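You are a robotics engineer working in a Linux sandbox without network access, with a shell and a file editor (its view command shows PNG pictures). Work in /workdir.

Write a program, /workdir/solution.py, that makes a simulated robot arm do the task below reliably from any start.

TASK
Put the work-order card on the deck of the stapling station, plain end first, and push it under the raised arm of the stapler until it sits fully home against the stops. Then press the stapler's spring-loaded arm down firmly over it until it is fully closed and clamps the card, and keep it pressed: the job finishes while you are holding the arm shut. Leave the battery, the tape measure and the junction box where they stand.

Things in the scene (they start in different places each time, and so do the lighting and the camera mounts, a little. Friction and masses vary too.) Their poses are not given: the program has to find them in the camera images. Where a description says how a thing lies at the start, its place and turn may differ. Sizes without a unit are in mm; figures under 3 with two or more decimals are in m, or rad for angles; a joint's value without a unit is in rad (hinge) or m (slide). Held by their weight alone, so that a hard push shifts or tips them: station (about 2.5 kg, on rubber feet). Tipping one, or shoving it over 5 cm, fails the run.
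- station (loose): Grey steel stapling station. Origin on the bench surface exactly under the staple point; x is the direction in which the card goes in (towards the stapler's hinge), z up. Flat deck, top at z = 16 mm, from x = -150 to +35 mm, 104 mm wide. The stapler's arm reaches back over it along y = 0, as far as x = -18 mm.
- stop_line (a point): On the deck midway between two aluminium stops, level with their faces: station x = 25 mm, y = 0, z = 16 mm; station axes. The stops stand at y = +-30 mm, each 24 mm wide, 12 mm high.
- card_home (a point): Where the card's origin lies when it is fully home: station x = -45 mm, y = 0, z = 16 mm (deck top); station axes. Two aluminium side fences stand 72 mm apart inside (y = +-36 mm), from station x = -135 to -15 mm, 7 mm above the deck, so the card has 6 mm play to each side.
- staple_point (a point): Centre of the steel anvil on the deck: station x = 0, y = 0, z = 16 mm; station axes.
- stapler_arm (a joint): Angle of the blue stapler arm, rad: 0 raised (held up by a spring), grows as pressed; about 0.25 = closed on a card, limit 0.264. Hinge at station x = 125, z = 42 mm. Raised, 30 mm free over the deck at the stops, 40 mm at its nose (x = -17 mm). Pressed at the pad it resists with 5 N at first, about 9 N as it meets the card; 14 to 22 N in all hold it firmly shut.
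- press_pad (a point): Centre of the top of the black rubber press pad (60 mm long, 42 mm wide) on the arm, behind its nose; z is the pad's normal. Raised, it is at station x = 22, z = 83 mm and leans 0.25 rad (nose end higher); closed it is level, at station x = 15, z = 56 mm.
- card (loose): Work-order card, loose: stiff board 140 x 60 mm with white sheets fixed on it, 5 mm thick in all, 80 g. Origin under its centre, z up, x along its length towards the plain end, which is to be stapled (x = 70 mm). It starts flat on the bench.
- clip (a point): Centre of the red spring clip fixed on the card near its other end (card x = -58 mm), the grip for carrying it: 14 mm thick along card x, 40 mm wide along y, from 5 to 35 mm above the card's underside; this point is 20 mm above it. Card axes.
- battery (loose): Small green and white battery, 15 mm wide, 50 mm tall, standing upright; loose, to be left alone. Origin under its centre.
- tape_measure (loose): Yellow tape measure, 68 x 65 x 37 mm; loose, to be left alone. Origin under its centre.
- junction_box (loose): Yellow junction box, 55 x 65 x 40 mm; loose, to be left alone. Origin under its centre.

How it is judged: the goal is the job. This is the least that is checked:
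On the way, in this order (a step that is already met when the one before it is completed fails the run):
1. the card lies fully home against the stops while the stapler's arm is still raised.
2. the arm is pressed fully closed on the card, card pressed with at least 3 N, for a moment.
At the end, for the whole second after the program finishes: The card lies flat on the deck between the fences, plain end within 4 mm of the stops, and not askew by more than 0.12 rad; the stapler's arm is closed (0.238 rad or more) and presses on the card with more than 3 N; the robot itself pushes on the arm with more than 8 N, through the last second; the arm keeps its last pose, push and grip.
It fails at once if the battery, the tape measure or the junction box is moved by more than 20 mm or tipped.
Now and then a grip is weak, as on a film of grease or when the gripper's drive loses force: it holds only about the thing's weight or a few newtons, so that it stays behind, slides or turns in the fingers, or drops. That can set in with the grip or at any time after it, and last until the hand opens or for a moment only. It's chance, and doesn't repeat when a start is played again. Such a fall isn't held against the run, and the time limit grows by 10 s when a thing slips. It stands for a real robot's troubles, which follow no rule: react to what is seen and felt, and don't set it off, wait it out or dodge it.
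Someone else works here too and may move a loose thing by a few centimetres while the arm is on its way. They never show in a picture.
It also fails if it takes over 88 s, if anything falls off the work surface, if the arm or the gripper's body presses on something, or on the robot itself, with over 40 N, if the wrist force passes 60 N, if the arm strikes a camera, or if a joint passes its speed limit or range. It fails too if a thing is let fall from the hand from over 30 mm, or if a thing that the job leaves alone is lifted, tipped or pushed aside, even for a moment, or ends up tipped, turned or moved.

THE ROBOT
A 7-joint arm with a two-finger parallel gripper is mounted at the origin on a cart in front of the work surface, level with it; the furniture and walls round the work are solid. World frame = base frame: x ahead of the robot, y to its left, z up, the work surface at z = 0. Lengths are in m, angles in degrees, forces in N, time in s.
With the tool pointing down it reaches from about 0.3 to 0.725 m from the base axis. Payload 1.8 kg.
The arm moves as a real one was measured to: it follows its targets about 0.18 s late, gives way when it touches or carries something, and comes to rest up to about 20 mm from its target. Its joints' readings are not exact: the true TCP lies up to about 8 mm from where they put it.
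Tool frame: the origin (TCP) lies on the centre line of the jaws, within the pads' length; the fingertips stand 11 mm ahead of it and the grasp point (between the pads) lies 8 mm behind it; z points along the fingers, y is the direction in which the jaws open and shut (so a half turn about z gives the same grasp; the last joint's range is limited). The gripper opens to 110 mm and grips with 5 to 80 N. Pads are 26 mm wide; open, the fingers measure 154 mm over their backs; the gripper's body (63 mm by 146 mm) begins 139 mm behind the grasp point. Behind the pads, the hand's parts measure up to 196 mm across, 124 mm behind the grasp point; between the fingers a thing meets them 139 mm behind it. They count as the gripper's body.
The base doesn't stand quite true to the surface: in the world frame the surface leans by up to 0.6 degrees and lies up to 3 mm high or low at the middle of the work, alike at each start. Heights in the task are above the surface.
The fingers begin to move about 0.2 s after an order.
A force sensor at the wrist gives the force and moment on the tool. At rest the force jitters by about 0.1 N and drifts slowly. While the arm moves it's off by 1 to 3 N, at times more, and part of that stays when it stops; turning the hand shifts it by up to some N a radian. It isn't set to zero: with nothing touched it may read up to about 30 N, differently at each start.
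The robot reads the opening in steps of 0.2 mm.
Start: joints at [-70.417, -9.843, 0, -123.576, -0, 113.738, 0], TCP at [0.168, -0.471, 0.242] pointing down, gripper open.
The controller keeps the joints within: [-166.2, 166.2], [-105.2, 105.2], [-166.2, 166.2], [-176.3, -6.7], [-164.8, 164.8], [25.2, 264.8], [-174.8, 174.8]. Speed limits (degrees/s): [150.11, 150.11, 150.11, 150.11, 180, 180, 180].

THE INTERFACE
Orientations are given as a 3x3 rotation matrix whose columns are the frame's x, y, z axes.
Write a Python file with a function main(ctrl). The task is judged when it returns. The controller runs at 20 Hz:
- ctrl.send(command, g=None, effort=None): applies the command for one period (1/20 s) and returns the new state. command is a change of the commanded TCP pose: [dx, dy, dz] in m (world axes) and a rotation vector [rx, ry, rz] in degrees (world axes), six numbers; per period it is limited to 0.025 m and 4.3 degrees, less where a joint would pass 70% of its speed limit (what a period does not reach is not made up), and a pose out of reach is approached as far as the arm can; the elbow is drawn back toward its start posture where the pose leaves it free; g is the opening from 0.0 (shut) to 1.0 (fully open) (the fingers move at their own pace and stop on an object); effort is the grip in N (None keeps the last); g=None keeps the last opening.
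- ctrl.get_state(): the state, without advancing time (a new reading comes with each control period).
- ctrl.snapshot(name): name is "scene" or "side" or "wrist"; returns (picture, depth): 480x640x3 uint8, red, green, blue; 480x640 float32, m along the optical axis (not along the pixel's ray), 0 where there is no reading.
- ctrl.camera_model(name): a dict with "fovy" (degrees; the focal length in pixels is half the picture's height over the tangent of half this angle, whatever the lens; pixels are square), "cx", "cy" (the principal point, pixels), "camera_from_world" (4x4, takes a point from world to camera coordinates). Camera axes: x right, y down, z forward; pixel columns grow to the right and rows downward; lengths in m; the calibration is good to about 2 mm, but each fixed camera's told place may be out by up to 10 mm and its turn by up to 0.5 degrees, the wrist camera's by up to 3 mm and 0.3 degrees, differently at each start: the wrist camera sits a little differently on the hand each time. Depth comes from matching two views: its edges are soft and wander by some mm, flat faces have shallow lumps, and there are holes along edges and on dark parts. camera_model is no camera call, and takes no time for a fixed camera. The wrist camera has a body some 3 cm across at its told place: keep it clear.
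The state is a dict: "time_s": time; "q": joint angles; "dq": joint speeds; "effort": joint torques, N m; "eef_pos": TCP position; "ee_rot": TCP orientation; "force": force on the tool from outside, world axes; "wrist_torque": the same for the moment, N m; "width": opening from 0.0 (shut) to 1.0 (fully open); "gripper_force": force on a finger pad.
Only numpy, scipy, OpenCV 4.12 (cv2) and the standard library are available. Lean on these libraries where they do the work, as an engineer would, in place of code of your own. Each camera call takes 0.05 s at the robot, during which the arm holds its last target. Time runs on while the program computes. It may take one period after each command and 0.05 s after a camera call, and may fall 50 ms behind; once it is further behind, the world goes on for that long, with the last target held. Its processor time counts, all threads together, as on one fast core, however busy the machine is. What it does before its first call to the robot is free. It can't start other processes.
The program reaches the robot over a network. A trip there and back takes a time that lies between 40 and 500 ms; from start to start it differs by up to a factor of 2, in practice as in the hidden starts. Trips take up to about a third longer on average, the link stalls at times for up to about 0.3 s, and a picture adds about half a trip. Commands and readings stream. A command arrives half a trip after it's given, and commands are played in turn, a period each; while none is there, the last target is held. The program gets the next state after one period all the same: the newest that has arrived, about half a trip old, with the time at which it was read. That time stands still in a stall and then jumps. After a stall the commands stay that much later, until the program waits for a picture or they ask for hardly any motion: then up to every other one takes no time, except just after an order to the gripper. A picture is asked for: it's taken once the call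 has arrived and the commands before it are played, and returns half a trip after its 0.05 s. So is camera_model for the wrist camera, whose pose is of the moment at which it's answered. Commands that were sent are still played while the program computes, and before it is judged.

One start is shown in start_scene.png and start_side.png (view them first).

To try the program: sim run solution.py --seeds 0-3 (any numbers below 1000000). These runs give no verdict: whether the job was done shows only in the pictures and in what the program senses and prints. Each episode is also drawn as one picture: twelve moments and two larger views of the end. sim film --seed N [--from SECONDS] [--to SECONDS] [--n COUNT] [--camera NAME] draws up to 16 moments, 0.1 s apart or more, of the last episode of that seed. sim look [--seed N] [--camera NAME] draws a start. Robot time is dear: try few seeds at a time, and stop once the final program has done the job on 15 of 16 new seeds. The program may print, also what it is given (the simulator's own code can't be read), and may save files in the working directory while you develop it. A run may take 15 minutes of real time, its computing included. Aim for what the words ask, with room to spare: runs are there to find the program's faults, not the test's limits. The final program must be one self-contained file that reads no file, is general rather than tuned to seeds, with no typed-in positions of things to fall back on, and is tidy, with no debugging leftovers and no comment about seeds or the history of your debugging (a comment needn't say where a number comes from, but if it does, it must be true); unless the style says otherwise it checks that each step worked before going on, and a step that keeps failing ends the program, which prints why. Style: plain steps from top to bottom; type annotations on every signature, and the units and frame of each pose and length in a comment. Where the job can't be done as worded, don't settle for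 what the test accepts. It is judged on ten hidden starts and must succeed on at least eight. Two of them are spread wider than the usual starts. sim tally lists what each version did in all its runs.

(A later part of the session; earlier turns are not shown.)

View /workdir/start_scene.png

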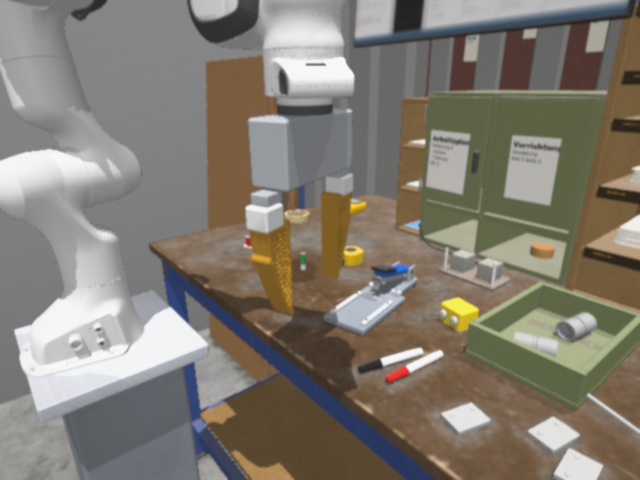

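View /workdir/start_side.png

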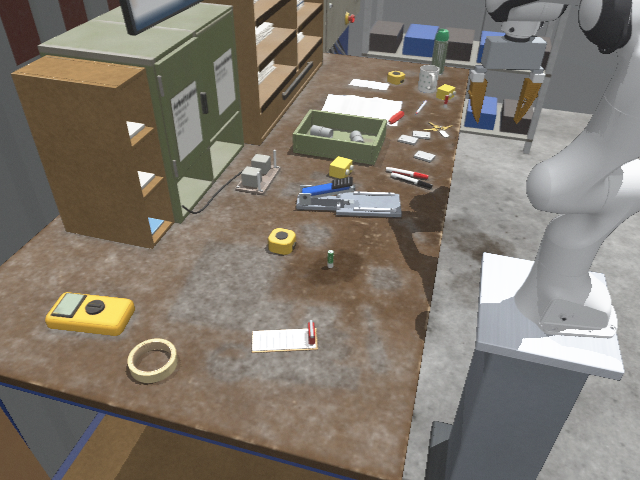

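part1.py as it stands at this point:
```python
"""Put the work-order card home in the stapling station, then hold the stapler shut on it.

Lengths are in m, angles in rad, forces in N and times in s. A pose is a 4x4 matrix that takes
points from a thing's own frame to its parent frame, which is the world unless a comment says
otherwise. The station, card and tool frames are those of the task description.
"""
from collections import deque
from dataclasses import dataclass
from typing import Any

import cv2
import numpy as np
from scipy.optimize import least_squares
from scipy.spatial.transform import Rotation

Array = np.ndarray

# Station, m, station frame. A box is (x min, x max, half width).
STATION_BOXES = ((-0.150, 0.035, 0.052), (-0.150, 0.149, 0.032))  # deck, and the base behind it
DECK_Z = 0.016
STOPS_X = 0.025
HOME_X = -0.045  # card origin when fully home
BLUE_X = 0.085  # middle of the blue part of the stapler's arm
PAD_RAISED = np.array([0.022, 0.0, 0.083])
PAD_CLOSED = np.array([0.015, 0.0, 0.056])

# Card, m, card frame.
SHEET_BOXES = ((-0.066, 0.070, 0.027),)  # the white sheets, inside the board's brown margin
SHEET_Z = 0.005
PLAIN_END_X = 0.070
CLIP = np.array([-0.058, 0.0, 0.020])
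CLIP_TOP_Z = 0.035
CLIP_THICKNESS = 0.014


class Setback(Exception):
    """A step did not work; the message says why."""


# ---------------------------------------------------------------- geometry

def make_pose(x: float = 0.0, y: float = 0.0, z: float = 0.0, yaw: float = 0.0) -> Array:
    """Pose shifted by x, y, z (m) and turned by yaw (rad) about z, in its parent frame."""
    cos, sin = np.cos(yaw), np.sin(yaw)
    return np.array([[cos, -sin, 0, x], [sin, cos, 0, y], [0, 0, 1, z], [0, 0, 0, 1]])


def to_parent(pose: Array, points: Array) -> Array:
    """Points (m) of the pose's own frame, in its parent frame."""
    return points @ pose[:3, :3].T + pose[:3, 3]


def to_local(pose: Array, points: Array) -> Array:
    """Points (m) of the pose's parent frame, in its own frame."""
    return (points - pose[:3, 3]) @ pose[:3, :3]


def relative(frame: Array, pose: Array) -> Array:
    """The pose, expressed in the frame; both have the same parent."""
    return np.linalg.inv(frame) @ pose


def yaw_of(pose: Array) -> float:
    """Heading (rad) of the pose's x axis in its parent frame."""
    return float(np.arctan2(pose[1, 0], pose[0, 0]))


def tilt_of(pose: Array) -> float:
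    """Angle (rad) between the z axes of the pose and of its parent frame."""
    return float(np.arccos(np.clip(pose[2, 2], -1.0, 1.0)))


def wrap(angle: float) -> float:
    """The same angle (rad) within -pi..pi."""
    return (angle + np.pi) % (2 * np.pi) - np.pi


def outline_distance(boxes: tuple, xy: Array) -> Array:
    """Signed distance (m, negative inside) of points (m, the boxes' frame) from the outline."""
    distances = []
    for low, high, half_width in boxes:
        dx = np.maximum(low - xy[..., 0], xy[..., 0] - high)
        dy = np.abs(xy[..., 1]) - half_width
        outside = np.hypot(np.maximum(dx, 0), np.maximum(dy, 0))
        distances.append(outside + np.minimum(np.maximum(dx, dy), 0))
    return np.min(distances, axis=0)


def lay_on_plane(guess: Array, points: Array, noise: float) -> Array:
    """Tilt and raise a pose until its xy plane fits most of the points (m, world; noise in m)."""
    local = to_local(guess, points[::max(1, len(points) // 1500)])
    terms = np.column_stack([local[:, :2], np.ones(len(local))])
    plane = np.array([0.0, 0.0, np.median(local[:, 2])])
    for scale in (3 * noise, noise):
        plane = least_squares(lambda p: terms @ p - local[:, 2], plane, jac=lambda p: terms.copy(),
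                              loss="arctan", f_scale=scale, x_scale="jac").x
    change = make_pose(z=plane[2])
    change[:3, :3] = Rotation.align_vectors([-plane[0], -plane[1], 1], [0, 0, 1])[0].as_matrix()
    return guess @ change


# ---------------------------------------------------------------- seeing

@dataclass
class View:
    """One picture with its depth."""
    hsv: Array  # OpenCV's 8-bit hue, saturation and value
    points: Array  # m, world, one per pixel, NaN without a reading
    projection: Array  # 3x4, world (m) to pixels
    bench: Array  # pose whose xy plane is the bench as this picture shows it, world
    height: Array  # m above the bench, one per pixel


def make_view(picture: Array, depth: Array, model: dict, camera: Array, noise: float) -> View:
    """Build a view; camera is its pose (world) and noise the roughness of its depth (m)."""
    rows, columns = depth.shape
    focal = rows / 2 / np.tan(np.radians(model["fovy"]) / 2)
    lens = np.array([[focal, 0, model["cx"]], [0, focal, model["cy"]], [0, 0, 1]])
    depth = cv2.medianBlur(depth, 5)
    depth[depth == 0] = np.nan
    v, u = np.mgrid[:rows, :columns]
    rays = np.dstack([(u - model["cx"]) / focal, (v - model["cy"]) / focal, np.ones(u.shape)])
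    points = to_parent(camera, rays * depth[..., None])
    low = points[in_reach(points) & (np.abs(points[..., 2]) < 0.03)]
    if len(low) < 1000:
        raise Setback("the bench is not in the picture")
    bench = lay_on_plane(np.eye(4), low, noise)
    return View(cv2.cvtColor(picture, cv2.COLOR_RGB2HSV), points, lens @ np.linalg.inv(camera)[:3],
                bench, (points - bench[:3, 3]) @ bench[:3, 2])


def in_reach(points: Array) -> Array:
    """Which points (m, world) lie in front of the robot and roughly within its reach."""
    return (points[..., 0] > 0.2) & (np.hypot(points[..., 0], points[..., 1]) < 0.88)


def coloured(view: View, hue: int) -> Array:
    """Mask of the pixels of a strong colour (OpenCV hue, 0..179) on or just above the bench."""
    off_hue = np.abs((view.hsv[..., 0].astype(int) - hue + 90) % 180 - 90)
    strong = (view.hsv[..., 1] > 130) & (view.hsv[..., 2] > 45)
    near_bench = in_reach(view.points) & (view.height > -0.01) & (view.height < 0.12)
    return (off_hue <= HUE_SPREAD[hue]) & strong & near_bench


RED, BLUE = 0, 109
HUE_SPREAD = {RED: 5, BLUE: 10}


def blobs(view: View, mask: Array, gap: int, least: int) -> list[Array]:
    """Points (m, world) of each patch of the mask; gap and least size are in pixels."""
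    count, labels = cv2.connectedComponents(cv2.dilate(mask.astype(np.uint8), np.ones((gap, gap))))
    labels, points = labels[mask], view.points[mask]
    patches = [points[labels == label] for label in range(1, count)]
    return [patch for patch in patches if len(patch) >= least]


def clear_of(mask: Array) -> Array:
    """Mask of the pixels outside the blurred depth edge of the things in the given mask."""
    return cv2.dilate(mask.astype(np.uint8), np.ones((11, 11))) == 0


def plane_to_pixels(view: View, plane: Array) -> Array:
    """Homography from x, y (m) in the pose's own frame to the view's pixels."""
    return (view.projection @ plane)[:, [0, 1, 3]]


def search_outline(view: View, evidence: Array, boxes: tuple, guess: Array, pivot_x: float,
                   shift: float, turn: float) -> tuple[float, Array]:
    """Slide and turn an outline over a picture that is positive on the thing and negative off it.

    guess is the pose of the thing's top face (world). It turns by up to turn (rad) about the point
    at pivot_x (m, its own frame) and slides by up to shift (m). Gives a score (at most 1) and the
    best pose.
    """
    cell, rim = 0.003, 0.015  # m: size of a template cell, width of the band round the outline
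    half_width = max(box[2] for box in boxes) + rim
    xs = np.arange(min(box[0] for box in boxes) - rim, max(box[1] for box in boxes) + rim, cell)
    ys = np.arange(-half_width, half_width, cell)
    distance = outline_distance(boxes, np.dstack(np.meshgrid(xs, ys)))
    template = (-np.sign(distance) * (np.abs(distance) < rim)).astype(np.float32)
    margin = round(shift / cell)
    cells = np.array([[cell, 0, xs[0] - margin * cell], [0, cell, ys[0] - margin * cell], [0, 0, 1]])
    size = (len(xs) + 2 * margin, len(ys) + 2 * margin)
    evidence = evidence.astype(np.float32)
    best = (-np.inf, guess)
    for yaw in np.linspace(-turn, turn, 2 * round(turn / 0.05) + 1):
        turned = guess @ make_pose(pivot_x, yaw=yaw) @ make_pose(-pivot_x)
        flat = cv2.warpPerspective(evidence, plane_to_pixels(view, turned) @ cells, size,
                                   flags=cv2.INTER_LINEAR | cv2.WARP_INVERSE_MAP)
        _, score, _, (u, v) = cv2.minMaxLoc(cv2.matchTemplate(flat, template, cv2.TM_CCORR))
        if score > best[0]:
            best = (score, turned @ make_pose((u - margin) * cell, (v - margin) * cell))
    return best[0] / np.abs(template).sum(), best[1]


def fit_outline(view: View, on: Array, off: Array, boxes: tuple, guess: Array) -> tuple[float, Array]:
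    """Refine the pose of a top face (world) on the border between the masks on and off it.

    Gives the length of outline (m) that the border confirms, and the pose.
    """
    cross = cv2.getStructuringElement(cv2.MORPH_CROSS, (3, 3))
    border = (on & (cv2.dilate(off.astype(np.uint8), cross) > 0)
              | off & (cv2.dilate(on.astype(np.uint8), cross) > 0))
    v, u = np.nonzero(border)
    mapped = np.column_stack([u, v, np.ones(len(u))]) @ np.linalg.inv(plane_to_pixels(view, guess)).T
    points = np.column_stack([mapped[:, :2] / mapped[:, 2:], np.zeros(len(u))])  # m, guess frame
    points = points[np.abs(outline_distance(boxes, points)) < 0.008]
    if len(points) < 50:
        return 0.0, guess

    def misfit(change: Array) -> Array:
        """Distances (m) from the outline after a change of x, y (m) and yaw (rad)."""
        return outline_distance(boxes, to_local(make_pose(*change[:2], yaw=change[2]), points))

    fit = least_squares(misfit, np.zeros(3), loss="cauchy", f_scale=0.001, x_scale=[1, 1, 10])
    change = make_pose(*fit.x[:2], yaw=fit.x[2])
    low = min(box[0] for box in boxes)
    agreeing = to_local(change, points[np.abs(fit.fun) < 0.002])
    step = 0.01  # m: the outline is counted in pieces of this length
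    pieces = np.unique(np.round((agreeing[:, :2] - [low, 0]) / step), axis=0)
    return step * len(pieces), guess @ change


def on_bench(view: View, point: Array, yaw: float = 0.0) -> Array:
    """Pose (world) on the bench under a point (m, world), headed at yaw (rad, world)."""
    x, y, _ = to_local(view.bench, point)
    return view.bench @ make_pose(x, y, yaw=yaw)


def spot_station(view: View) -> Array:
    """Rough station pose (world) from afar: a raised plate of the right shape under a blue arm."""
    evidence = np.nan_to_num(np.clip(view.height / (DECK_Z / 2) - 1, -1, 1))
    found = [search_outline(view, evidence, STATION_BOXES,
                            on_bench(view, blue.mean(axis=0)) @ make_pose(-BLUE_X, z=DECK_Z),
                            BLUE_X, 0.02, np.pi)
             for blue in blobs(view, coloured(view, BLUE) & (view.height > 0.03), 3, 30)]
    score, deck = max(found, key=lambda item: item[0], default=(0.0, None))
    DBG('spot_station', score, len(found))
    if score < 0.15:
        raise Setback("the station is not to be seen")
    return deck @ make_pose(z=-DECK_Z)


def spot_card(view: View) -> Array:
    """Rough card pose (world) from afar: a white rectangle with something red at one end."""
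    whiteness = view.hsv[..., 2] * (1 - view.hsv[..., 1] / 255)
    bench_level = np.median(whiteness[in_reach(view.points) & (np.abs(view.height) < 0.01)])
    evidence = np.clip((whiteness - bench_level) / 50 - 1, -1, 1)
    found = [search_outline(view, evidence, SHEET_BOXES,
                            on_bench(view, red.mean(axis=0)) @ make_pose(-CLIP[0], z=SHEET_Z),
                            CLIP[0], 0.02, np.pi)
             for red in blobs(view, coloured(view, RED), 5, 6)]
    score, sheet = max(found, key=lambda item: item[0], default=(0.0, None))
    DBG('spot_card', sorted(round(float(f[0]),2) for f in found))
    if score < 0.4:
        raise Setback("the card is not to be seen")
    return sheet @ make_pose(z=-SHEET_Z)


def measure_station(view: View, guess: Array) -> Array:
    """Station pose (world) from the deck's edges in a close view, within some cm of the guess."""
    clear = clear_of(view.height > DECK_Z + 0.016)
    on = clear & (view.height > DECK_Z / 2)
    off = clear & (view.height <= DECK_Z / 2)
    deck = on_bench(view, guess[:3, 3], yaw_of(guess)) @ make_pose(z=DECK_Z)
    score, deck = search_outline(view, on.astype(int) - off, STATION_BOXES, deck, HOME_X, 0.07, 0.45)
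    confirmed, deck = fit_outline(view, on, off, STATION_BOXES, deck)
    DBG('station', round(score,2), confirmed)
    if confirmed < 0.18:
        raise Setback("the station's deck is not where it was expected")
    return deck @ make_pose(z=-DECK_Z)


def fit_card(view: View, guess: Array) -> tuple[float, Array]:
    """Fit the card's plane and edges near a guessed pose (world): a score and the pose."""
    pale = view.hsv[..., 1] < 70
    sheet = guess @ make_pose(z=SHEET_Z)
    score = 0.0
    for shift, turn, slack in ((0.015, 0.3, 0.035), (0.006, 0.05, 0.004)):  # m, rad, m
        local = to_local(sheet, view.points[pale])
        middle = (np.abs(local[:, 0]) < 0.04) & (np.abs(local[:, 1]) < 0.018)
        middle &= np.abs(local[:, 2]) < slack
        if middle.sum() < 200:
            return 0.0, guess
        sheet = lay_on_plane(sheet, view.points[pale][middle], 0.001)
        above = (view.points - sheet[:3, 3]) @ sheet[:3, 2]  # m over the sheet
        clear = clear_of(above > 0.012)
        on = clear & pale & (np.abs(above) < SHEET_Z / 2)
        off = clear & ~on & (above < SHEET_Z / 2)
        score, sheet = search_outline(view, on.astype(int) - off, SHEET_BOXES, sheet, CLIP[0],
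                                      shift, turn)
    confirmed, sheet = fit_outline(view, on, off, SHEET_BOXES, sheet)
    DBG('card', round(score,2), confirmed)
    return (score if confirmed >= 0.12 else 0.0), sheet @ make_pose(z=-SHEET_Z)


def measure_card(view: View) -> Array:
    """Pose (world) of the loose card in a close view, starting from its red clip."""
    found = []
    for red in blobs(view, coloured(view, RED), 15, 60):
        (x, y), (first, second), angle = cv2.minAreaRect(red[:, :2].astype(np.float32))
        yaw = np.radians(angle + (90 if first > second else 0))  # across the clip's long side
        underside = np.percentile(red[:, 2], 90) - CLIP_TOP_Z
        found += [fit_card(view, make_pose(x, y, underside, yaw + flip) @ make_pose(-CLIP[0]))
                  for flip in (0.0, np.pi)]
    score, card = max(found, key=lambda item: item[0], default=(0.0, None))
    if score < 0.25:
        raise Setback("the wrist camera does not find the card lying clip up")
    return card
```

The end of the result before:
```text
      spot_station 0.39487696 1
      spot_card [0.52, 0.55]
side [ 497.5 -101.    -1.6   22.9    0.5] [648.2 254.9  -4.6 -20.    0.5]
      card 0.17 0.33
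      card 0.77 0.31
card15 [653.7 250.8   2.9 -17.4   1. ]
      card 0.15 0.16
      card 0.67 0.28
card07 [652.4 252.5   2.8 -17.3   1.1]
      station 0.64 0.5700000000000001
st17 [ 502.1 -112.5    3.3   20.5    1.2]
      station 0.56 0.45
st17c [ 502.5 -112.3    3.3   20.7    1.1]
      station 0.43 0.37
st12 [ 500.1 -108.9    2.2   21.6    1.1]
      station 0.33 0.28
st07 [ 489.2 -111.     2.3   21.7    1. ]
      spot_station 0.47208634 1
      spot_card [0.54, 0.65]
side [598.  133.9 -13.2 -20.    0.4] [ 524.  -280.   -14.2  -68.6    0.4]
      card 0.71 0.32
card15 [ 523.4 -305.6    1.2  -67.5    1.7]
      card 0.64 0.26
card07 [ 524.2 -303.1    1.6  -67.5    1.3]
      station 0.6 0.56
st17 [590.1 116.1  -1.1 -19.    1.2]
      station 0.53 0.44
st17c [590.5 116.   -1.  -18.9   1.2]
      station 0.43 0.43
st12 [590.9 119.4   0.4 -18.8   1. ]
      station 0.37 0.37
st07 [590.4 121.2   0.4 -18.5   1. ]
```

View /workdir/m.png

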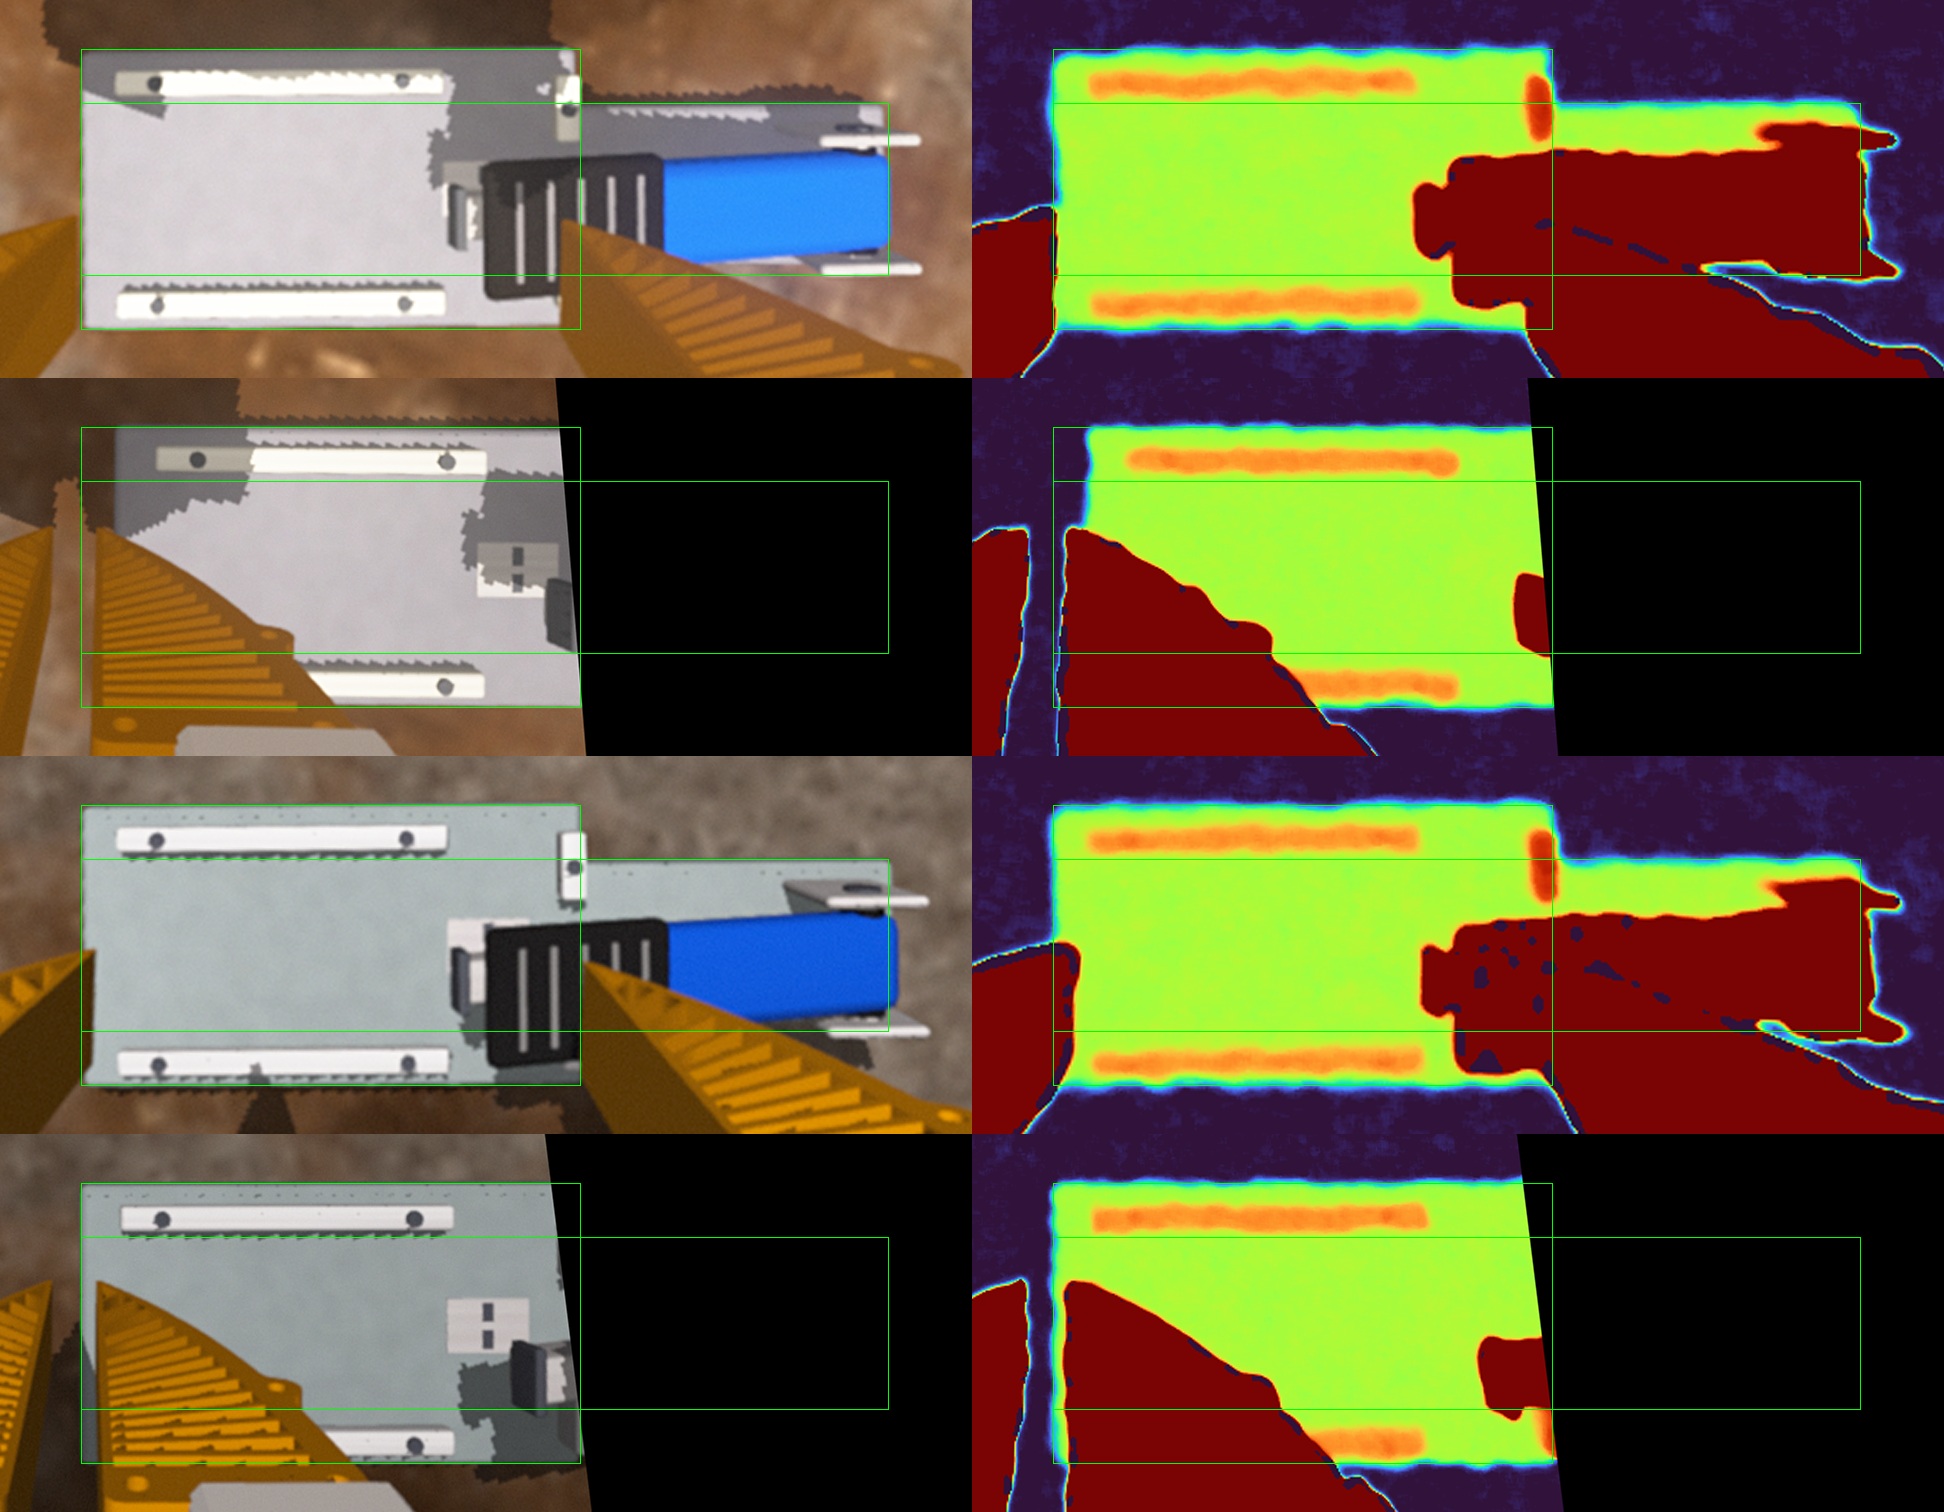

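```bash
cd /workdir; python3 - <<'E'
s=open('part1.py').read()
s=s.replace('''STATION_BOXES = ((-0.150, 0.035, 0.052), (-0.150, 0.149, 0.032))  # deck, and the base behind it
''','''DECK_BOXES = ((-0.150, 0.035, 0.052),)
STATION_BOXES = DECK_BOXES + ((-0.150, 0.149, 0.031),)  # with the narrow base under the hinge
''')
s=s.replace("fit_outline(view, on, off, STATION_BOXES, deck)","fit_outline(view, on, off, DECK_BOXES, deck)")
s=s.replace('''    template = (-np.sign(distance) * (np.abs(distance) < rim)).astype(np.float32)
''','''    expected = -np.sign(distance) * (distance < rim)
    # The second channel makes a contradiction cost three times what an agreement gains.
    template = np.dstack([2 * expected, -np.abs(expected)]).astype(np.float32)
    evidence = np.dstack([evidence, np.abs(evidence)]).astype(np.float32)
''')
s=s.replace("    evidence = evidence.astype(np.float32)\n","")
s=s.replace("best[0] / np.abs(template).sum()","best[0] / np.abs(expected).sum()")
s=s.replace("if score < 0.15:","if score < 0.05:").replace("if score < 0.4:","if score < 0.05:")
open('part1.py','w').write(s)
E
python3 an2.py 
```

```text
      spot_station 0.4216842580659175 1
      spot_card [-0.14, 0.44]
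side [ 497.5 -101.    -1.6   22.9    0.5] [664.4 246.8  -4.6 -17.1   0.5]
   t 0.04 0.305
      card -0.65 0.29
      card 0.79 0.31
card15 [653.7 250.8   2.9 -17.4   1. ]
   t 0.03 0.087
      card -0.57 0.16
      card 0.68 0.28
card07 [652.4 252.5   2.8 -17.3   1.1]
   t 0.022 0.079
      station 0.6 0.46
st17 [ 502.3 -112.1    3.3   20.6    1.2]
   t 0.017 0.061
      station 0.49 0.33
st17c [ 502.4 -111.5    3.3   21.4    1.1]
   t 0.022 0.035
      station 0.49 0.35000000000000003
st12 [ 500.2 -108.8    2.2   21.7    1.1]
   t 0.016 0.036
      station 0.42 0.29
st07 [ 500.9 -106.3    2.2   21.7    1. ]
   t 0.016 0.056
      spot_station 0.4762111660282959 1
      spot_card [-0.1, 0.28]
side [600.8 132.9 -13.2 -20.    0.4] [ 525.1 -282.8  -14.2  -68.6    0.4]
   t 0.025 0.312
      card 0.74 0.32
card15 [ 523.4 -305.6    1.2  -67.5    1.7]
   t 0.019 0.049
      card 0.61 0.26
card07 [ 524.2 -303.1    1.6  -67.5    1.3]
   t 0.019 0.051
      station 0.59 0.43
st17 [590.4 116.4  -1.1 -18.7   1.2]
   t 0.019 0.059
      station 0.46 0.33
st17c [590.9 116.7  -1.  -18.4   1.2]
   t 0.023 0.037
      station 0.48 0.4
st12 [591.  119.5   0.4 -18.7   1. ]
   t 0.018 0.038
      station 0.43 0.37
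st07 [590.4 121.2   0.4 -18.5   1. ]
   t 0.023 0.057
```

```bash
cd /workdir; python3 - <<'E'
s=open('part1.py').read()
s=s.replace('''def measure_station(view: View, guess: Array) -> Array:
    """Station pose (world) from the deck's edges in a close view, within some cm of the guess."""
    clear = clear_of(view.height > DECK_Z + 0.016)
''','''def measure_station(view: View, guess: Array, card: Array) -> Array:
    """Station pose (world) from the deck's edges in a close view, within some cm of the guess.

    card is the card's pose (world); it is left out, as it may overhang the deck.
    """
    in_card = to_local(card, view.points)
    on_card = (outline_distance(SHEET_BOXES, in_card) < 0.004) & (in_card[..., 2] > 0)
    clear = clear_of(on_card | (view.height > DECK_Z + 0.016))
''')
s=s.replace('''RED, BLUE = 0, 109
HUE_SPREAD = {RED: 5, BLUE: 10}


''','')
s=s.replace('''def coloured(view: View, hue: int) -> Array:
    """Mask of the pixels of a strong colour (OpenCV hue, 0..179) on or just above the bench."""
''','''def coloured(view: View, colour: tuple[int, int]) -> Array:
    """Mask of the pixels of a strong colour on or just above the bench."""
    hue, spread = colour
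''').replace("HUE_SPREAD[hue]","spread")
s=s.replace('''CLIP_THICKNESS = 0.014
''','''CLIP_THICKNESS = 0.014

# Colours: OpenCV hue (0..179) and the spread allowed round it.
RED = (0, 5)
BLUE = (109, 10)

# Robot.
PERIOD = 0.05  # s
LAG_PERIODS = 7  # from a command to the reading that shows it
FULL_OPENING = 0.110  # m
FINGERTIP_Z = 0.011  # m, tool frame
TOOL_DOWN = np.diag([1.0, -1.0, -1.0, 1.0])  # turns a z-up frame into a downward tool frame

# The job.
OPENING = 0.040  # m between the pads on the way to and from the clip
GRIP_FORCE = 40.0  # N
PRESS_FORCE = 19.0  # N
BUMP_FORCE = 12.0  # N: on a path that should be free, this much is a collision
TRAVEL_Z = 0.135  # m, world, TCP: fingers and carried card clear the stapler and the loose things
SEARCH_Z = 0.280  # m, world, TCP: for a wide view
ENTRY_X = -0.105  # m, station frame: card origin with the plain end short of the stapler's nose
HOVER = 0.018  # m from the deck up to the card, which then clears the fences
''')
open('part1.py','w').write(s)
E
cat > part2.py <<'E'


# ---------------------------------------------------------------- moving

def to_coordinates(hand: Array) -> Array:
    """Tool pose (world) as x, y, z (m) and yaw, pitch, roll (rad) from pointing straight down.

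    The yaw is within half a turn of the arm's own heading, as the last joint needs it.
    """
    yaw, pitch, roll = Rotation.from_matrix((hand @ TOOL_DOWN)[:3, :3]).as_euler("ZYX")
    heading = np.arctan2(hand[1, 3], hand[0, 3])
    return np.array([*hand[:3, 3], heading + wrap(yaw - heading), pitch, roll])


class Robot:
    """The arm, gripper and cameras.

    Friction leaves the arm some mm off its target, so each command is the goal plus a trim that
    integrates the remaining error. Goals and trim are coordinates as in to_coordinates.
    """

    def __init__(self, ctrl: Any) -> None:
        self.ctrl = ctrl
        self.side_model = ctrl.camera_model("side")
        self.wrist_model = ctrl.camera_model("wrist")
        self.state = ctrl.get_state()
        camera = np.linalg.inv(self.wrist_model["camera_from_world"])
        self.mount = relative(self.hand, camera)  # wrist camera, tool frame
        self.goal = to_coordinates(self.hand)
        self.sent = self.goal.copy()
        self.trim = np.zeros(6)
        self.goals = deque([self.goal] * LAG_PERIODS, maxlen=LAG_PERIODS)
        self.forces = deque([self.state["force"]], maxlen=3)  # N, world, as read
        self.force_zero = self.state["force"]  # N, world: the reading with nothing touched
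        self.last_held = self.hand  # tool pose, world, when the clip was last felt

    @property
    def hand(self) -> Array:
        """Tool pose (world) as the joints report it."""
        pose = make_pose(*self.state["eef_pos"])
        pose[:3, :3] = self.state["ee_rot"]
        return pose

    @property
    def force(self) -> Array:
        """Force on the tool (N, world), smoothed and counted from the last tare."""
        return np.mean(self.forces, axis=0) - self.force_zero

    @property
    def opening(self) -> float:
        """Gap between the pads, m."""
        return self.state["width"] * FULL_OPENING

    @property
    def holding(self) -> bool:
        """Whether the jaws stand about the clip's thickness apart."""
        return CLIP_THICKNESS - 0.005 < self.opening < CLIP_THICKNESS + 0.012

    def tare(self) -> None:
        """Take the present force reading as zero."""
        self.force_zero = np.mean(self.forces, axis=0)

    def step(self, goal: Array) -> None:
        """Command the goal (coordinates, world) for one period."""
        command = goal + self.trim
        turn = Rotation.from_euler("ZYX", command[3:]) * Rotation.from_euler("ZYX", self.sent[3:]).inv()
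        self.state = self.ctrl.send([*(command - self.sent)[:3], *turn.as_rotvec(degrees=True)])
        self.goal, self.sent = goal, command
        self.goals.append(goal)
        self.forces.append(self.state["force"])
        if self.holding:
            self.last_held = self.hand
        DBG_STEP(self)

    def trimmed_step(self, goal: Array, along: Array | None = None) -> None:
        """Step, then trim the error, but not along a direction (unit, world) or against a contact."""
        time_before = self.state["time_s"]
        self.step(goal)
        if self.state["time_s"] == time_before:
            return
        error = self.goals[0] - to_coordinates(self.hand)
        if along is not None:
            error[:3] -= along * (along @ error[:3])
        force = self.force
        if np.linalg.norm(force) > 2.5:
            error[:3] -= force * min(0.0, force @ error[:3]) / (force @ force)
        limit = np.array([0.025] * 3 + [0.08] * 3)  # m, rad
        self.trim = np.clip(self.trim + 2.0 * PERIOD * error, -limit, limit)

    def wait(self, seconds: float) -> None:
        """Hold the last command."""
        for _ in range(round(seconds / PERIOD)):
            self.step(self.goal)

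    def settle(self, tolerance: float, timeout: float = 2.5) -> None:
        """Trim until the TCP and a point 0.1 m from it stay within tolerance (m) of the goal."""
        good = 0
        for _ in range(round(timeout / PERIOD)):
            self.trimmed_step(self.goal)
            error = self.goal - to_coordinates(self.hand)
            close = max(np.linalg.norm(error[:3]), 0.1 * np.linalg.norm(error[3:])) < tolerance
            good = good + 1 if close else 0
            if good >= 4:
                break
        DBG('settle', (error[:3]*1e3).round(1), np.degrees(error[3:]).round(2))

    def travel(self, hand: Array) -> None:
        """Swing smoothly round the base through free space to a tool pose (world)."""
        start, end = self.goal.copy(), to_coordinates(hand)
        for ends in (start, end):
            ends[:2] = np.hypot(*ends[:2]), np.arctan2(ends[1], ends[0])
        change = end - start
        length = np.linalg.norm(change[:3] * [1, max(start[0], end[0]), 1])
        seconds = 0.4 + max(length / 0.22, np.linalg.norm(change[3:]) / 0.8)  # at m/s, rad/s
        self.tare()
        for phase in np.linspace(0, np.pi, round(seconds / PERIOD) + 1)[1:]:
            goal = start + change * (1 - np.cos(phase)) / 2
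            goal[:2] = goal[0] * np.cos(goal[1]), goal[0] * np.sin(goal[1])
            self.step(goal)
            if np.linalg.norm(self.force) > BUMP_FORCE + 3.0 * abs(goal[3] - start[3]):
                self.back_off()
                raise Setback("the hand met something on its way")
        self.wait(LAG_PERIODS * PERIOD)
        self.tare()

    def glide(self, hand: Array, speed: float, force_limit: float) -> bool:
        """Go straight to a tool pose (world) at speed (m/s); true if force_limit (N) stopped it."""
        start = self.goal
        change = to_coordinates(hand) - start
        length = np.linalg.norm(change[:3])
        along = change[:3] / max(length, 1e-9)
        count = int(max(length / speed, np.linalg.norm(change[3:]) / 0.4) / PERIOD) + 1
        for index in range(1, count + LAG_PERIODS):
            self.trimmed_step(start + change * min(1.0, index / count), along)
            if -self.force @ along > force_limit:
                return True
        return False

    def back_off(self) -> None:
        """Return to the goal of half a second ago, to unload a contact."""
        start, end = self.goal, self.goals[0] + 0.5 * (self.goals[0] - self.goal)
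        for share in np.linspace(0, 1, LAG_PERIODS + 1)[1:]:
            self.step(start + share * (end - start))

    def raised(self, height: float) -> Array:
        """The goal as a tool pose (world), moved up by height (m)."""
        pose = make_pose(*self.goal[:3] + [0, 0, height])
        pose[:3, :3] = Rotation.from_euler("ZYX", self.goal[3:]).as_matrix()
        return pose @ TOOL_DOWN

    def order_jaws(self, opening: float) -> None:
        """Start the jaws towards an opening (m)."""
        self.state = self.ctrl.send([0.0] * 6, opening / FULL_OPENING, GRIP_FORCE)

    def set_jaws(self, opening: float) -> None:
        """Move the jaws towards an opening (m) and wait until they stand still."""
        self.order_jaws(opening)
        start = self.state["time_s"]
        readings = deque(maxlen=4)
        while self.state["time_s"] < start + 3.0:
            self.step(self.goal)
            if not readings or self.state["time_s"] > readings[-1][0]:
                readings.append((self.state["time_s"], self.opening))
            if readings[0][0] > start + 0.55 and abs(readings[0][1] - self.opening) < 0.0005:
                return

    def look(self) -> View:
        """View from the wrist camera."""
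        picture, depth = self.ctrl.snapshot("wrist")
        self.state = self.ctrl.get_state()
        DBG_SHOT(self, 'wrist', picture, depth)
        return make_view(picture, depth, self.wrist_model, self.hand @ self.mount, 0.001)

    def look_from_side(self) -> View:
        """View from the fixed camera that sees the whole bench."""
        picture, depth = self.ctrl.snapshot("side")
        camera = np.linalg.inv(self.side_model["camera_from_world"])
        DBG_SHOT(self, 'side', picture, depth)
        return make_view(picture, depth, self.side_model, camera, 0.004)


# ---------------------------------------------------------------- the steps of the job

@dataclass
class Scene:
    """What is known so far."""
    station: Array  # pose, world
    card: Array  # pose, world
    grip: Array  # tool pose, card frame: planned before the grip, measured after it


def level_above(hand: Array, height: float) -> Array:
    """Tool pose (world) pointing straight down over the given one, with the TCP at height (m)."""
    return make_pose(*hand[:2, 3], height, yaw_of(hand)) @ TOOL_DOWN


def choose_grip(station: Array, card: Array) -> Array:
    """Tool pose (card frame) across the clip, the way round that suits the last joint better."""
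    def twist(grip: Array) -> float:
        """Largest turn (rad) of the last joint, at the card and at the station."""
        hands = (card @ grip, station @ make_pose(HOME_X) @ grip)
        return max(abs(wrap(yaw_of(hand) - np.arctan2(hand[1, 3], hand[0, 3]))) for hand in hands)

    return min((make_pose(*CLIP, yaw) @ TOOL_DOWN for yaw in (np.pi / 2, -np.pi / 2)), key=twist)


def approach(robot: Robot, hand: Array, speed: float) -> None:
    """Glide at speed (m/s) to a tool pose (world) that should be free to reach."""
    if robot.glide(hand, speed, BUMP_FORCE / 2):
        robot.back_off()
        raise Setback("the hand met something on its way")


def rise(robot: Robot) -> None:
    """Take the hand straight up to travel height."""
    if robot.goal[2] < TRAVEL_Z - 0.005:
        robot.glide(robot.raised(TRAVEL_Z - robot.goal[2]), 0.15, BUMP_FORCE)


def survey(robot: Robot) -> Scene:
    """Find the station and the card roughly."""
    view = robot.look_from_side()
    station, card = spot_station(view), spot_card(view)
    return Scene(station, card, choose_grip(station, card))


def find_card(robot: Robot, scene: Scene) -> None:
    """Go over the card and measure it; look more widely if it is not there."""
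    robot.order_jaws(OPENING)
    for height in (TRAVEL_Z, SEARCH_Z):
        robot.travel(level_above(scene.card @ choose_grip(scene.station, scene.card), height))
        try:
            scene.card = measure_card(robot.look())
            scene.grip = choose_grip(scene.station, scene.card)
            return
        except Setback as why:
            print(f"Looking further: {why}.")
    scene.card = spot_card(robot.look_from_side())
    raise Setback("the card is not where it was expected")


def grip_card(robot: Robot, scene: Scene) -> None:
    """Stop over the clip until a fresh look agrees with the aim, then go down and grip it."""
    standoff = make_pose(z=-0.045)  # tool frame: the fingertips clear the clip
    for _ in range(3):
        aim = scene.card @ scene.grip
        if tilt_of(scene.card) > 0.6:
            raise Setback("the card lies too steeply to be gripped")
        far = np.linalg.norm((aim - robot.hand)[:2, 3]) > 0.04
        if far or abs(wrap(yaw_of(aim) - yaw_of(robot.hand))) > 0.3:
            rise(robot)
            robot.travel(level_above(aim, TRAVEL_Z))
        approach(robot, aim @ standoff, 0.10)
        robot.settle(0.003, 1.0)
        scene.card = measure_card(robot.look())
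        change = relative(aim, scene.card @ scene.grip)
        DBG('aim change', change)
        if np.linalg.norm(change[:3, 3]) < 0.008 and abs(yaw_of(change)) < 0.08:
            break
    else:
        raise Setback("the card does not stay where it is")
    robot.tare()
    approach(robot, scene.card @ scene.grip @ make_pose(z=-0.030), 0.05)
    approach(robot, scene.card @ scene.grip, 0.04)
    robot.settle(0.002, 1.0)
    robot.set_jaws(0.0)
    if not robot.holding:
        raise Setback("the jaws did not close on the clip")


def check_grip(robot: Robot, scene: Scene) -> View:
    """Measure how the card sits in the hand, and give the view it was measured in."""
    if not robot.holding:
        raise Setback("the card slipped out of the fingers")
    view = robot.look()
    score, card = fit_card(view, robot.hand @ np.linalg.inv(scene.grip))
    if score < 0.15:
        raise Setback("the card is not seen in the fingers")
    scene.card, scene.grip = card, relative(card, robot.hand)
    DBG('grip', scene.grip @ TOOL_DOWN)
    if tilt_of(scene.grip @ TOOL_DOWN) > 0.12 or np.linalg.norm(scene.grip[:3, 3] - CLIP) > 0.014:
        raise Setback("the card has slid or turned in the fingers")
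    return view


def over_deck(scene: Scene) -> bool:
    """Whether the card lies on or just over the deck, pointing roughly the right way."""
    card = relative(scene.station, scene.card)
    inside = outline_distance(DECK_BOXES, card[:3, 3]) < 0
    return bool(inside and abs(yaw_of(card)) < 0.6 and card[2, 3] < DECK_Z + 2 * HOVER)


def entry_pose(scene: Scene, height: float) -> Array:
    """Tool pose (world) that holds the card at the entry, at height (m) over the deck."""
    return scene.station @ make_pose(ENTRY_X, z=DECK_Z + height) @ scene.grip


def carry_to_station(robot: Robot, scene: Scene) -> None:
    """Lift the card and, unless it is on the deck already, bring it high over the entry."""
    on_deck = over_deck(scene)
    robot.glide(robot.raised(0.012 if on_deck else 0.025), 0.05, BUMP_FORCE)
    view = check_grip(robot, scene)
    if not on_deck:
        rise(robot)
        robot.travel(level_above(make_pose() @ scene.station @ make_pose(ENTRY_X - 0.01) @ scene.grip, TRAVEL_Z))
        view = check_grip(robot, scene)
    scene.station = measure_station(view, scene.station, scene.card)
    DBG('station', scene.station)


def line_up(robot: Robot, scene: Scene) -> None:
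    """Hover just over the fences until one picture shows the card in line with them."""
    if not over_deck(scene):
        approach(robot, level_above(entry_pose(scene, HOVER), TRAVEL_Z - 0.01), 0.08)
    for _ in range(4):
        approach(robot, entry_pose(scene, HOVER), 0.08)
        robot.settle(0.0015)
        view = check_grip(robot, scene)
        scene.station = measure_station(view, scene.station, scene.card)
        card = relative(scene.station, scene.card)
        DBG('hover', card)
        ends = to_parent(card, np.array([[-PLAIN_END_X, 0, 0], [PLAIN_END_X, 0, 0]]))  # m, station
        if np.abs(ends[:, 1]).max() < 0.003 and abs(card[0, 3] - ENTRY_X) < 0.008:
            return
    raise Setback("the card does not come into line with the fences")


def lay_on_deck(robot: Robot, scene: Scene) -> None:
    """Lower the card until it is felt on the deck, and check that it is between the fences."""
    robot.tare()
    touched = robot.glide(entry_pose(scene, -0.010), 0.012, 2.0)
    view = check_grip(robot, scene)
    scene.station = measure_station(view, scene.station, scene.card)
    card = relative(scene.station, scene.card)
    DBG('laid', touched, card, robot.force)
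    if not touched or card[2, 3] > DECK_Z + 0.004:
        raise Setback("the card did not come down on the deck between the fences")


def push_home(robot: Robot, scene: Scene) -> None:
    """Slide the card along the deck until the stops are felt."""
    def slid_to(x: float) -> Array:
        """Tool pose (world) with the card's origin at x (m, station frame) on the deck."""
        return scene.station @ make_pose(x, z=DECK_Z + 0.0005) @ scene.grip

    stopped = (robot.glide(slid_to(HOME_X - 0.008), 0.03, 7.0)
               or robot.glide(slid_to(HOME_X + 0.025), 0.010, 6.0))
    robot.wait(0.3)
    scene.card = robot.hand @ np.linalg.inv(scene.grip)
    DBG('pushed', stopped, relative(scene.station, scene.card), robot.force)
    if not stopped:
        raise Setback("the stops were not felt")


def let_go(robot: Robot) -> None:
    """Open the jaws and take the hand up and away."""
    robot.set_jaws(OPENING)
    rise(robot)


def check_home(robot: Robot, scene: Scene) -> None:
    """Check from above that the card lies flat and straight against the stops."""
    view = robot.look()
    scene.card = measure_card(view)
    scene.station = measure_station(view, scene.station, scene.card)
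    card = relative(scene.station @ make_pose(HOME_X, z=DECK_Z), scene.card)
    DBG('home', card)
    if tilt_of(card) > 0.04 or abs(card[2, 3]) > 0.0025 or abs(yaw_of(card)) > 0.07:
        raise Setback("the card does not lie flat and straight between the fences")
    if card[0, 3] < -0.0025:
        raise Setback(f"the card lies {-1000 * card[0, 3]:.0f} mm short of the stops")


def set_down(robot: Robot, scene: Scene) -> None:
    """After a setback, lower a card that is still held until it rests, and let go."""
    if robot.holding:
        robot.glide(robot.raised(0.07 - max(robot.goal[2], 0.07)), 0.06, 4.0)
        robot.glide(robot.raised(-robot.goal[2]), 0.02, 4.0)
    scene.card = robot.last_held @ np.linalg.inv(scene.grip)
    let_go(robot)


def load_card(robot: Robot, scene: Scene) -> None:
    """Take the card from wherever it lies and put it home in the station."""
    find_card(robot, scene)
    try:
        grip_card(robot, scene)
    except Setback:
        let_go(robot)
        raise
    try:
        carry_to_station(robot, scene)
        line_up(robot, scene)
        lay_on_deck(robot, scene)
        push_home(robot, scene)
    except Setback:
        set_down(robot, scene)
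        raise
    let_go(robot)
    check_home(robot, scene)


def stapler_lean(view: View, station: Array) -> float:
    """Slope (rad) of the blue arm's top towards its nose: about 0.25 raised and 0 closed."""
    inner = cv2.erode(coloured(view, BLUE).astype(np.uint8), np.ones((9, 9))) > 0
    top = inner & (np.abs(to_local(station, view.points)[..., 1]) < 0.010)
    if top.sum() < 200:
        raise Setback("the stapler's arm is not to be seen")
    arm = lay_on_plane(station @ make_pose(BLUE_X), view.points[top], 0.001)
    return float(relative(station, arm)[0, 2])


def press_stapler(robot: Robot, scene: Scene) -> None:
    """Press the pad down with the shut fingertips, and stay there."""
    turn = yaw_of(scene.grip)

    def tips_at(point: Array) -> Array:
        """Tool pose (world) with the fingertips at a point (m, station frame)."""
        return scene.station @ make_pose(*point + [0, 0, FINGERTIP_Z], turn) @ TOOL_DOWN

    rise(robot)
    robot.order_jaws(0.0)
    robot.travel(level_above(tips_at(PAD_RAISED), TRAVEL_Z))
    view = robot.look()
    scene.station = measure_station(view, scene.station, scene.card)
    DBG('lean', stapler_lean(view, scene.station), scene.station)
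    approach(robot, tips_at(PAD_RAISED + [0, 0, 0.012]), 0.06)
    robot.settle(0.002, 1.5)
    robot.tare()
    for point in (PAD_RAISED, PAD_CLOSED, PAD_CLOSED - [0, 0, 0.06]):
        if robot.glide(tips_at(point), 0.025, PRESS_FORCE - 6.0):
            break
    steady = 0
    for _ in range(round(5.0 / PERIOD)):
        excess = robot.force[2] - PRESS_FORCE  # N
        lift = np.clip(0.001 * excess, -0.008, 0.008) * PERIOD  # m
        robot.trimmed_step(robot.goal + [0, 0, lift, 0, 0, 0], np.array([0.0, 0.0, 1.0]))
        steady = steady + 1 if abs(excess) < 1.0 else 0
        if steady >= 8:
            break
    robot.wait(0.5)
    lean = stapler_lean(robot.look(), scene.station)
    DBG('pressed', lean, robot.force, relative(scene.station, robot.hand @ TOOL_DOWN))
    if abs(robot.force[2] - PRESS_FORCE) > 4.0:
        raise Setback(f"the push on the stapler is {robot.force[2]:.0f} N")
    if lean > 0.03:
        raise Setback(f"the stapler's arm is still {lean:.2f} rad open")


def attempt(what: str, tries: int, step: Any, *arguments: Any) -> Any:
    """Run a step until it works; the last setback is passed on."""
    for number in range(1, tries + 1):
        try:
            return step(*arguments)
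        except Setback as why:
            print(f"{what}, try {number}: {why}.")
    raise Setback(f"{what} failed {tries} times")


def main(ctrl: Any) -> None:
    """Do the job, or print why not."""
    robot = Robot(ctrl)
    try:
        scene = attempt("Finding the station and the card", 3, survey, robot)
        attempt("Putting the card home", 5, load_card, robot, scene)
        attempt("Pressing the stapler shut", 3, press_stapler, robot, scene)
    except Setback as why:
        print(f"Stopped: {why}.")
        return
    print("The card is home and the stapler is held shut on it.")
E
cat > dbg_tail.py <<'E'


import pickle, time as _time
np.set_printoptions(precision=3,suppress=True,linewidth=160)
_L={'log':[],'shots':[],'t':0.0}
def _fmt(a):
    if isinstance(a,np.ndarray) and a.shape==(4,4):
        return '[%.1f %.1f %.1f | y%.1f p%.1f r%.1f]'%(*(a[:3,3]*1e3),*Rotation.from_matrix(a[:3,:3]).as_euler('ZYX',degrees=True))
    if isinstance(a,(float,np.floating)): return '%.3f'%a
    return str(a)
def DBG(*a): print('%5.1f'%_L['t'],*map(_fmt,a))
def DBG_STEP(r):
    _L['t']=r.state['time_s'];_L['log'].append((r.goal.copy(),r.trim.copy(),to_coordinates(r.hand),r.force.copy(),r.state))
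def DBG_SHOT(r,name,p,d):
    _L['shots'].append((name,p,d,r.wrist_model if name=='wrist' else r.side_model,r.hand@r.mount if name=='wrist' else np.linalg.inv(r.side_model['camera_from_world']),r.state))
_main=main
def main(ctrl):
    try: _main(ctrl)
    finally:
        fn='d/r_%d.pkl'%(_time.time()*1000%1e9);print(fn)
        pickle.dump(_L,open(fn,'wb'))
E
cat > build.sh <<'E'
cat part1.py part2.py dbg_tail.py > dbg.py
cat part1.py part2.py | grep -v '^ *DBG' > solution.py
E
sh build.sh; sim run dbg.py --seeds 1
```

```text
seed 1: ran (57.99 s, 2.12 s of it while the program computed)
  peaks (forces smoothed over 0.04 s; joint_speed as a share of its limit): {'wrist_N': 9.71, 'joint_speed': 0.36}
  printed:
      0.0 spot_station 0.426 1
      0.0 spot_card [-0.14, 0.44]
      6.3 card 0.750 0.320
      8.6 settle [-2.4 -1.2  0.5] [0.14 0.04 0.11]
      8.6 card 0.690 0.290
      8.6 aim change [1.4 -1.7 -1.0 | y-0.0 p-0.2 r0.2]
     11.4 settle [-0.  -0.1 -0.1] [-0.01 -0.02 -0.04]
     13.1 card 0.660 0.280
     13.1 grip [-54.4 -0.8 19.4 | y89.8 p0.0 r-0.1]
     17.8 card 0.630 0.280
     17.8 grip [-54.0 -1.0 19.3 | y89.8 p-0.0 r-0.1]
     17.8 station 0.210 0.260
     17.8 station [499.4 -109.6 2.1 | y21.5 p0.5 r-1.1]
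     20.8 settle [-0.4  0.1 -0.4] [-0.    0.02  0.02]
     20.8 card 0.610 0.280
     20.8 grip [-54.5 -1.1 19.3 | y89.9 p0.0 r-0.1]
     20.8 station 0.270 0.290
     20.8 hover [-107.1 -2.3 34.3 | y-0.3 p0.1 r-0.1]
     23.0 card 0.310 0.310
     23.0 grip [-55.9 -1.3 19.2 | y90.1 p0.0 r-0.2]
     23.0 station 0.230 0.270
     23.0 laid True [-104.4 -1.2 16.3 | y-0.5 p0.1 r-0.1] [-0.255  0.684  2.376]
     28.0 pushed True [-46.4 1.0 16.4 | y-0.3 p0.4 r0.3] [-6.989 -2.59   5.884]
     29.8 card 0.280 0.270
     29.8 card -0.250 0.050
     29.8 station 0.330 0.360
     29.8 home [-3.4 1.1 0.3 | y0.8 p-0.1 r-0.1]
    Putting the card home, try 1: the card lies 3 mm short of the stops.
     34.8 card 0.230 0.230
     34.8 card -0.080 0.070
    Looking further: the wrist camera does not find the card lying clip up.
     36.4 card 0.170 0.260
     36.4 card -0.330 0.070
    Looking further: the wrist camera does not find the card lying clip up.
     36.4 spot_card [-0.22, -0.14, 0.05]
    Putting the card home, try 2: the card is not to be seen.
     38.5 card 0.330 0.260
     38.5 card -0.110 0.100
     40.6 settle [-0.4  2.4  5. ] [ 0.32  0.34 -0.04]
     40.6 card 0.250 0.210
     40.6 card 0.070 0.080
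    Putting the card home, try 3: the wrist camera does not find the card lying clip up.
     43.4 card 0.190 0.220
     43.4 card 0.030 0.070
    Looking further: the wrist camera does not find the card lying clip up.
     45.0 card 0.260 0.250
     45.0 card -0.220 0.060
     47.8 settle [ 1.4 -2.1  1.3] [-0.18 -0.81 -0.1 ]
     47.8 card 0.200 0.230
    Putting the card home, try 4: the wrist camera does not find the card lying clip up.
     50.3 card 0.190 0.230
     50.3 card -0.130 0.070
    Looking further: the wrist camera does not find the card lying clip up.
     51.9 card 0.260 0.280
     51.9 card -0.310 0.070
     54.9 settle [ 0.3 -1.8  0.4] [-0.46 -0.35  0.09]
     54.9 card 0.220 0.230
     54.9 card 0.060 0.080
    Putting the card home, try 5: the wrist camera does not find the card lying clip up.
    Stopped: Putting the card home failed 5 times.
    d/r_214941980.pkl
seed 1 drawn, picture: /workdir/pics/film_5_1.png
1 run
```

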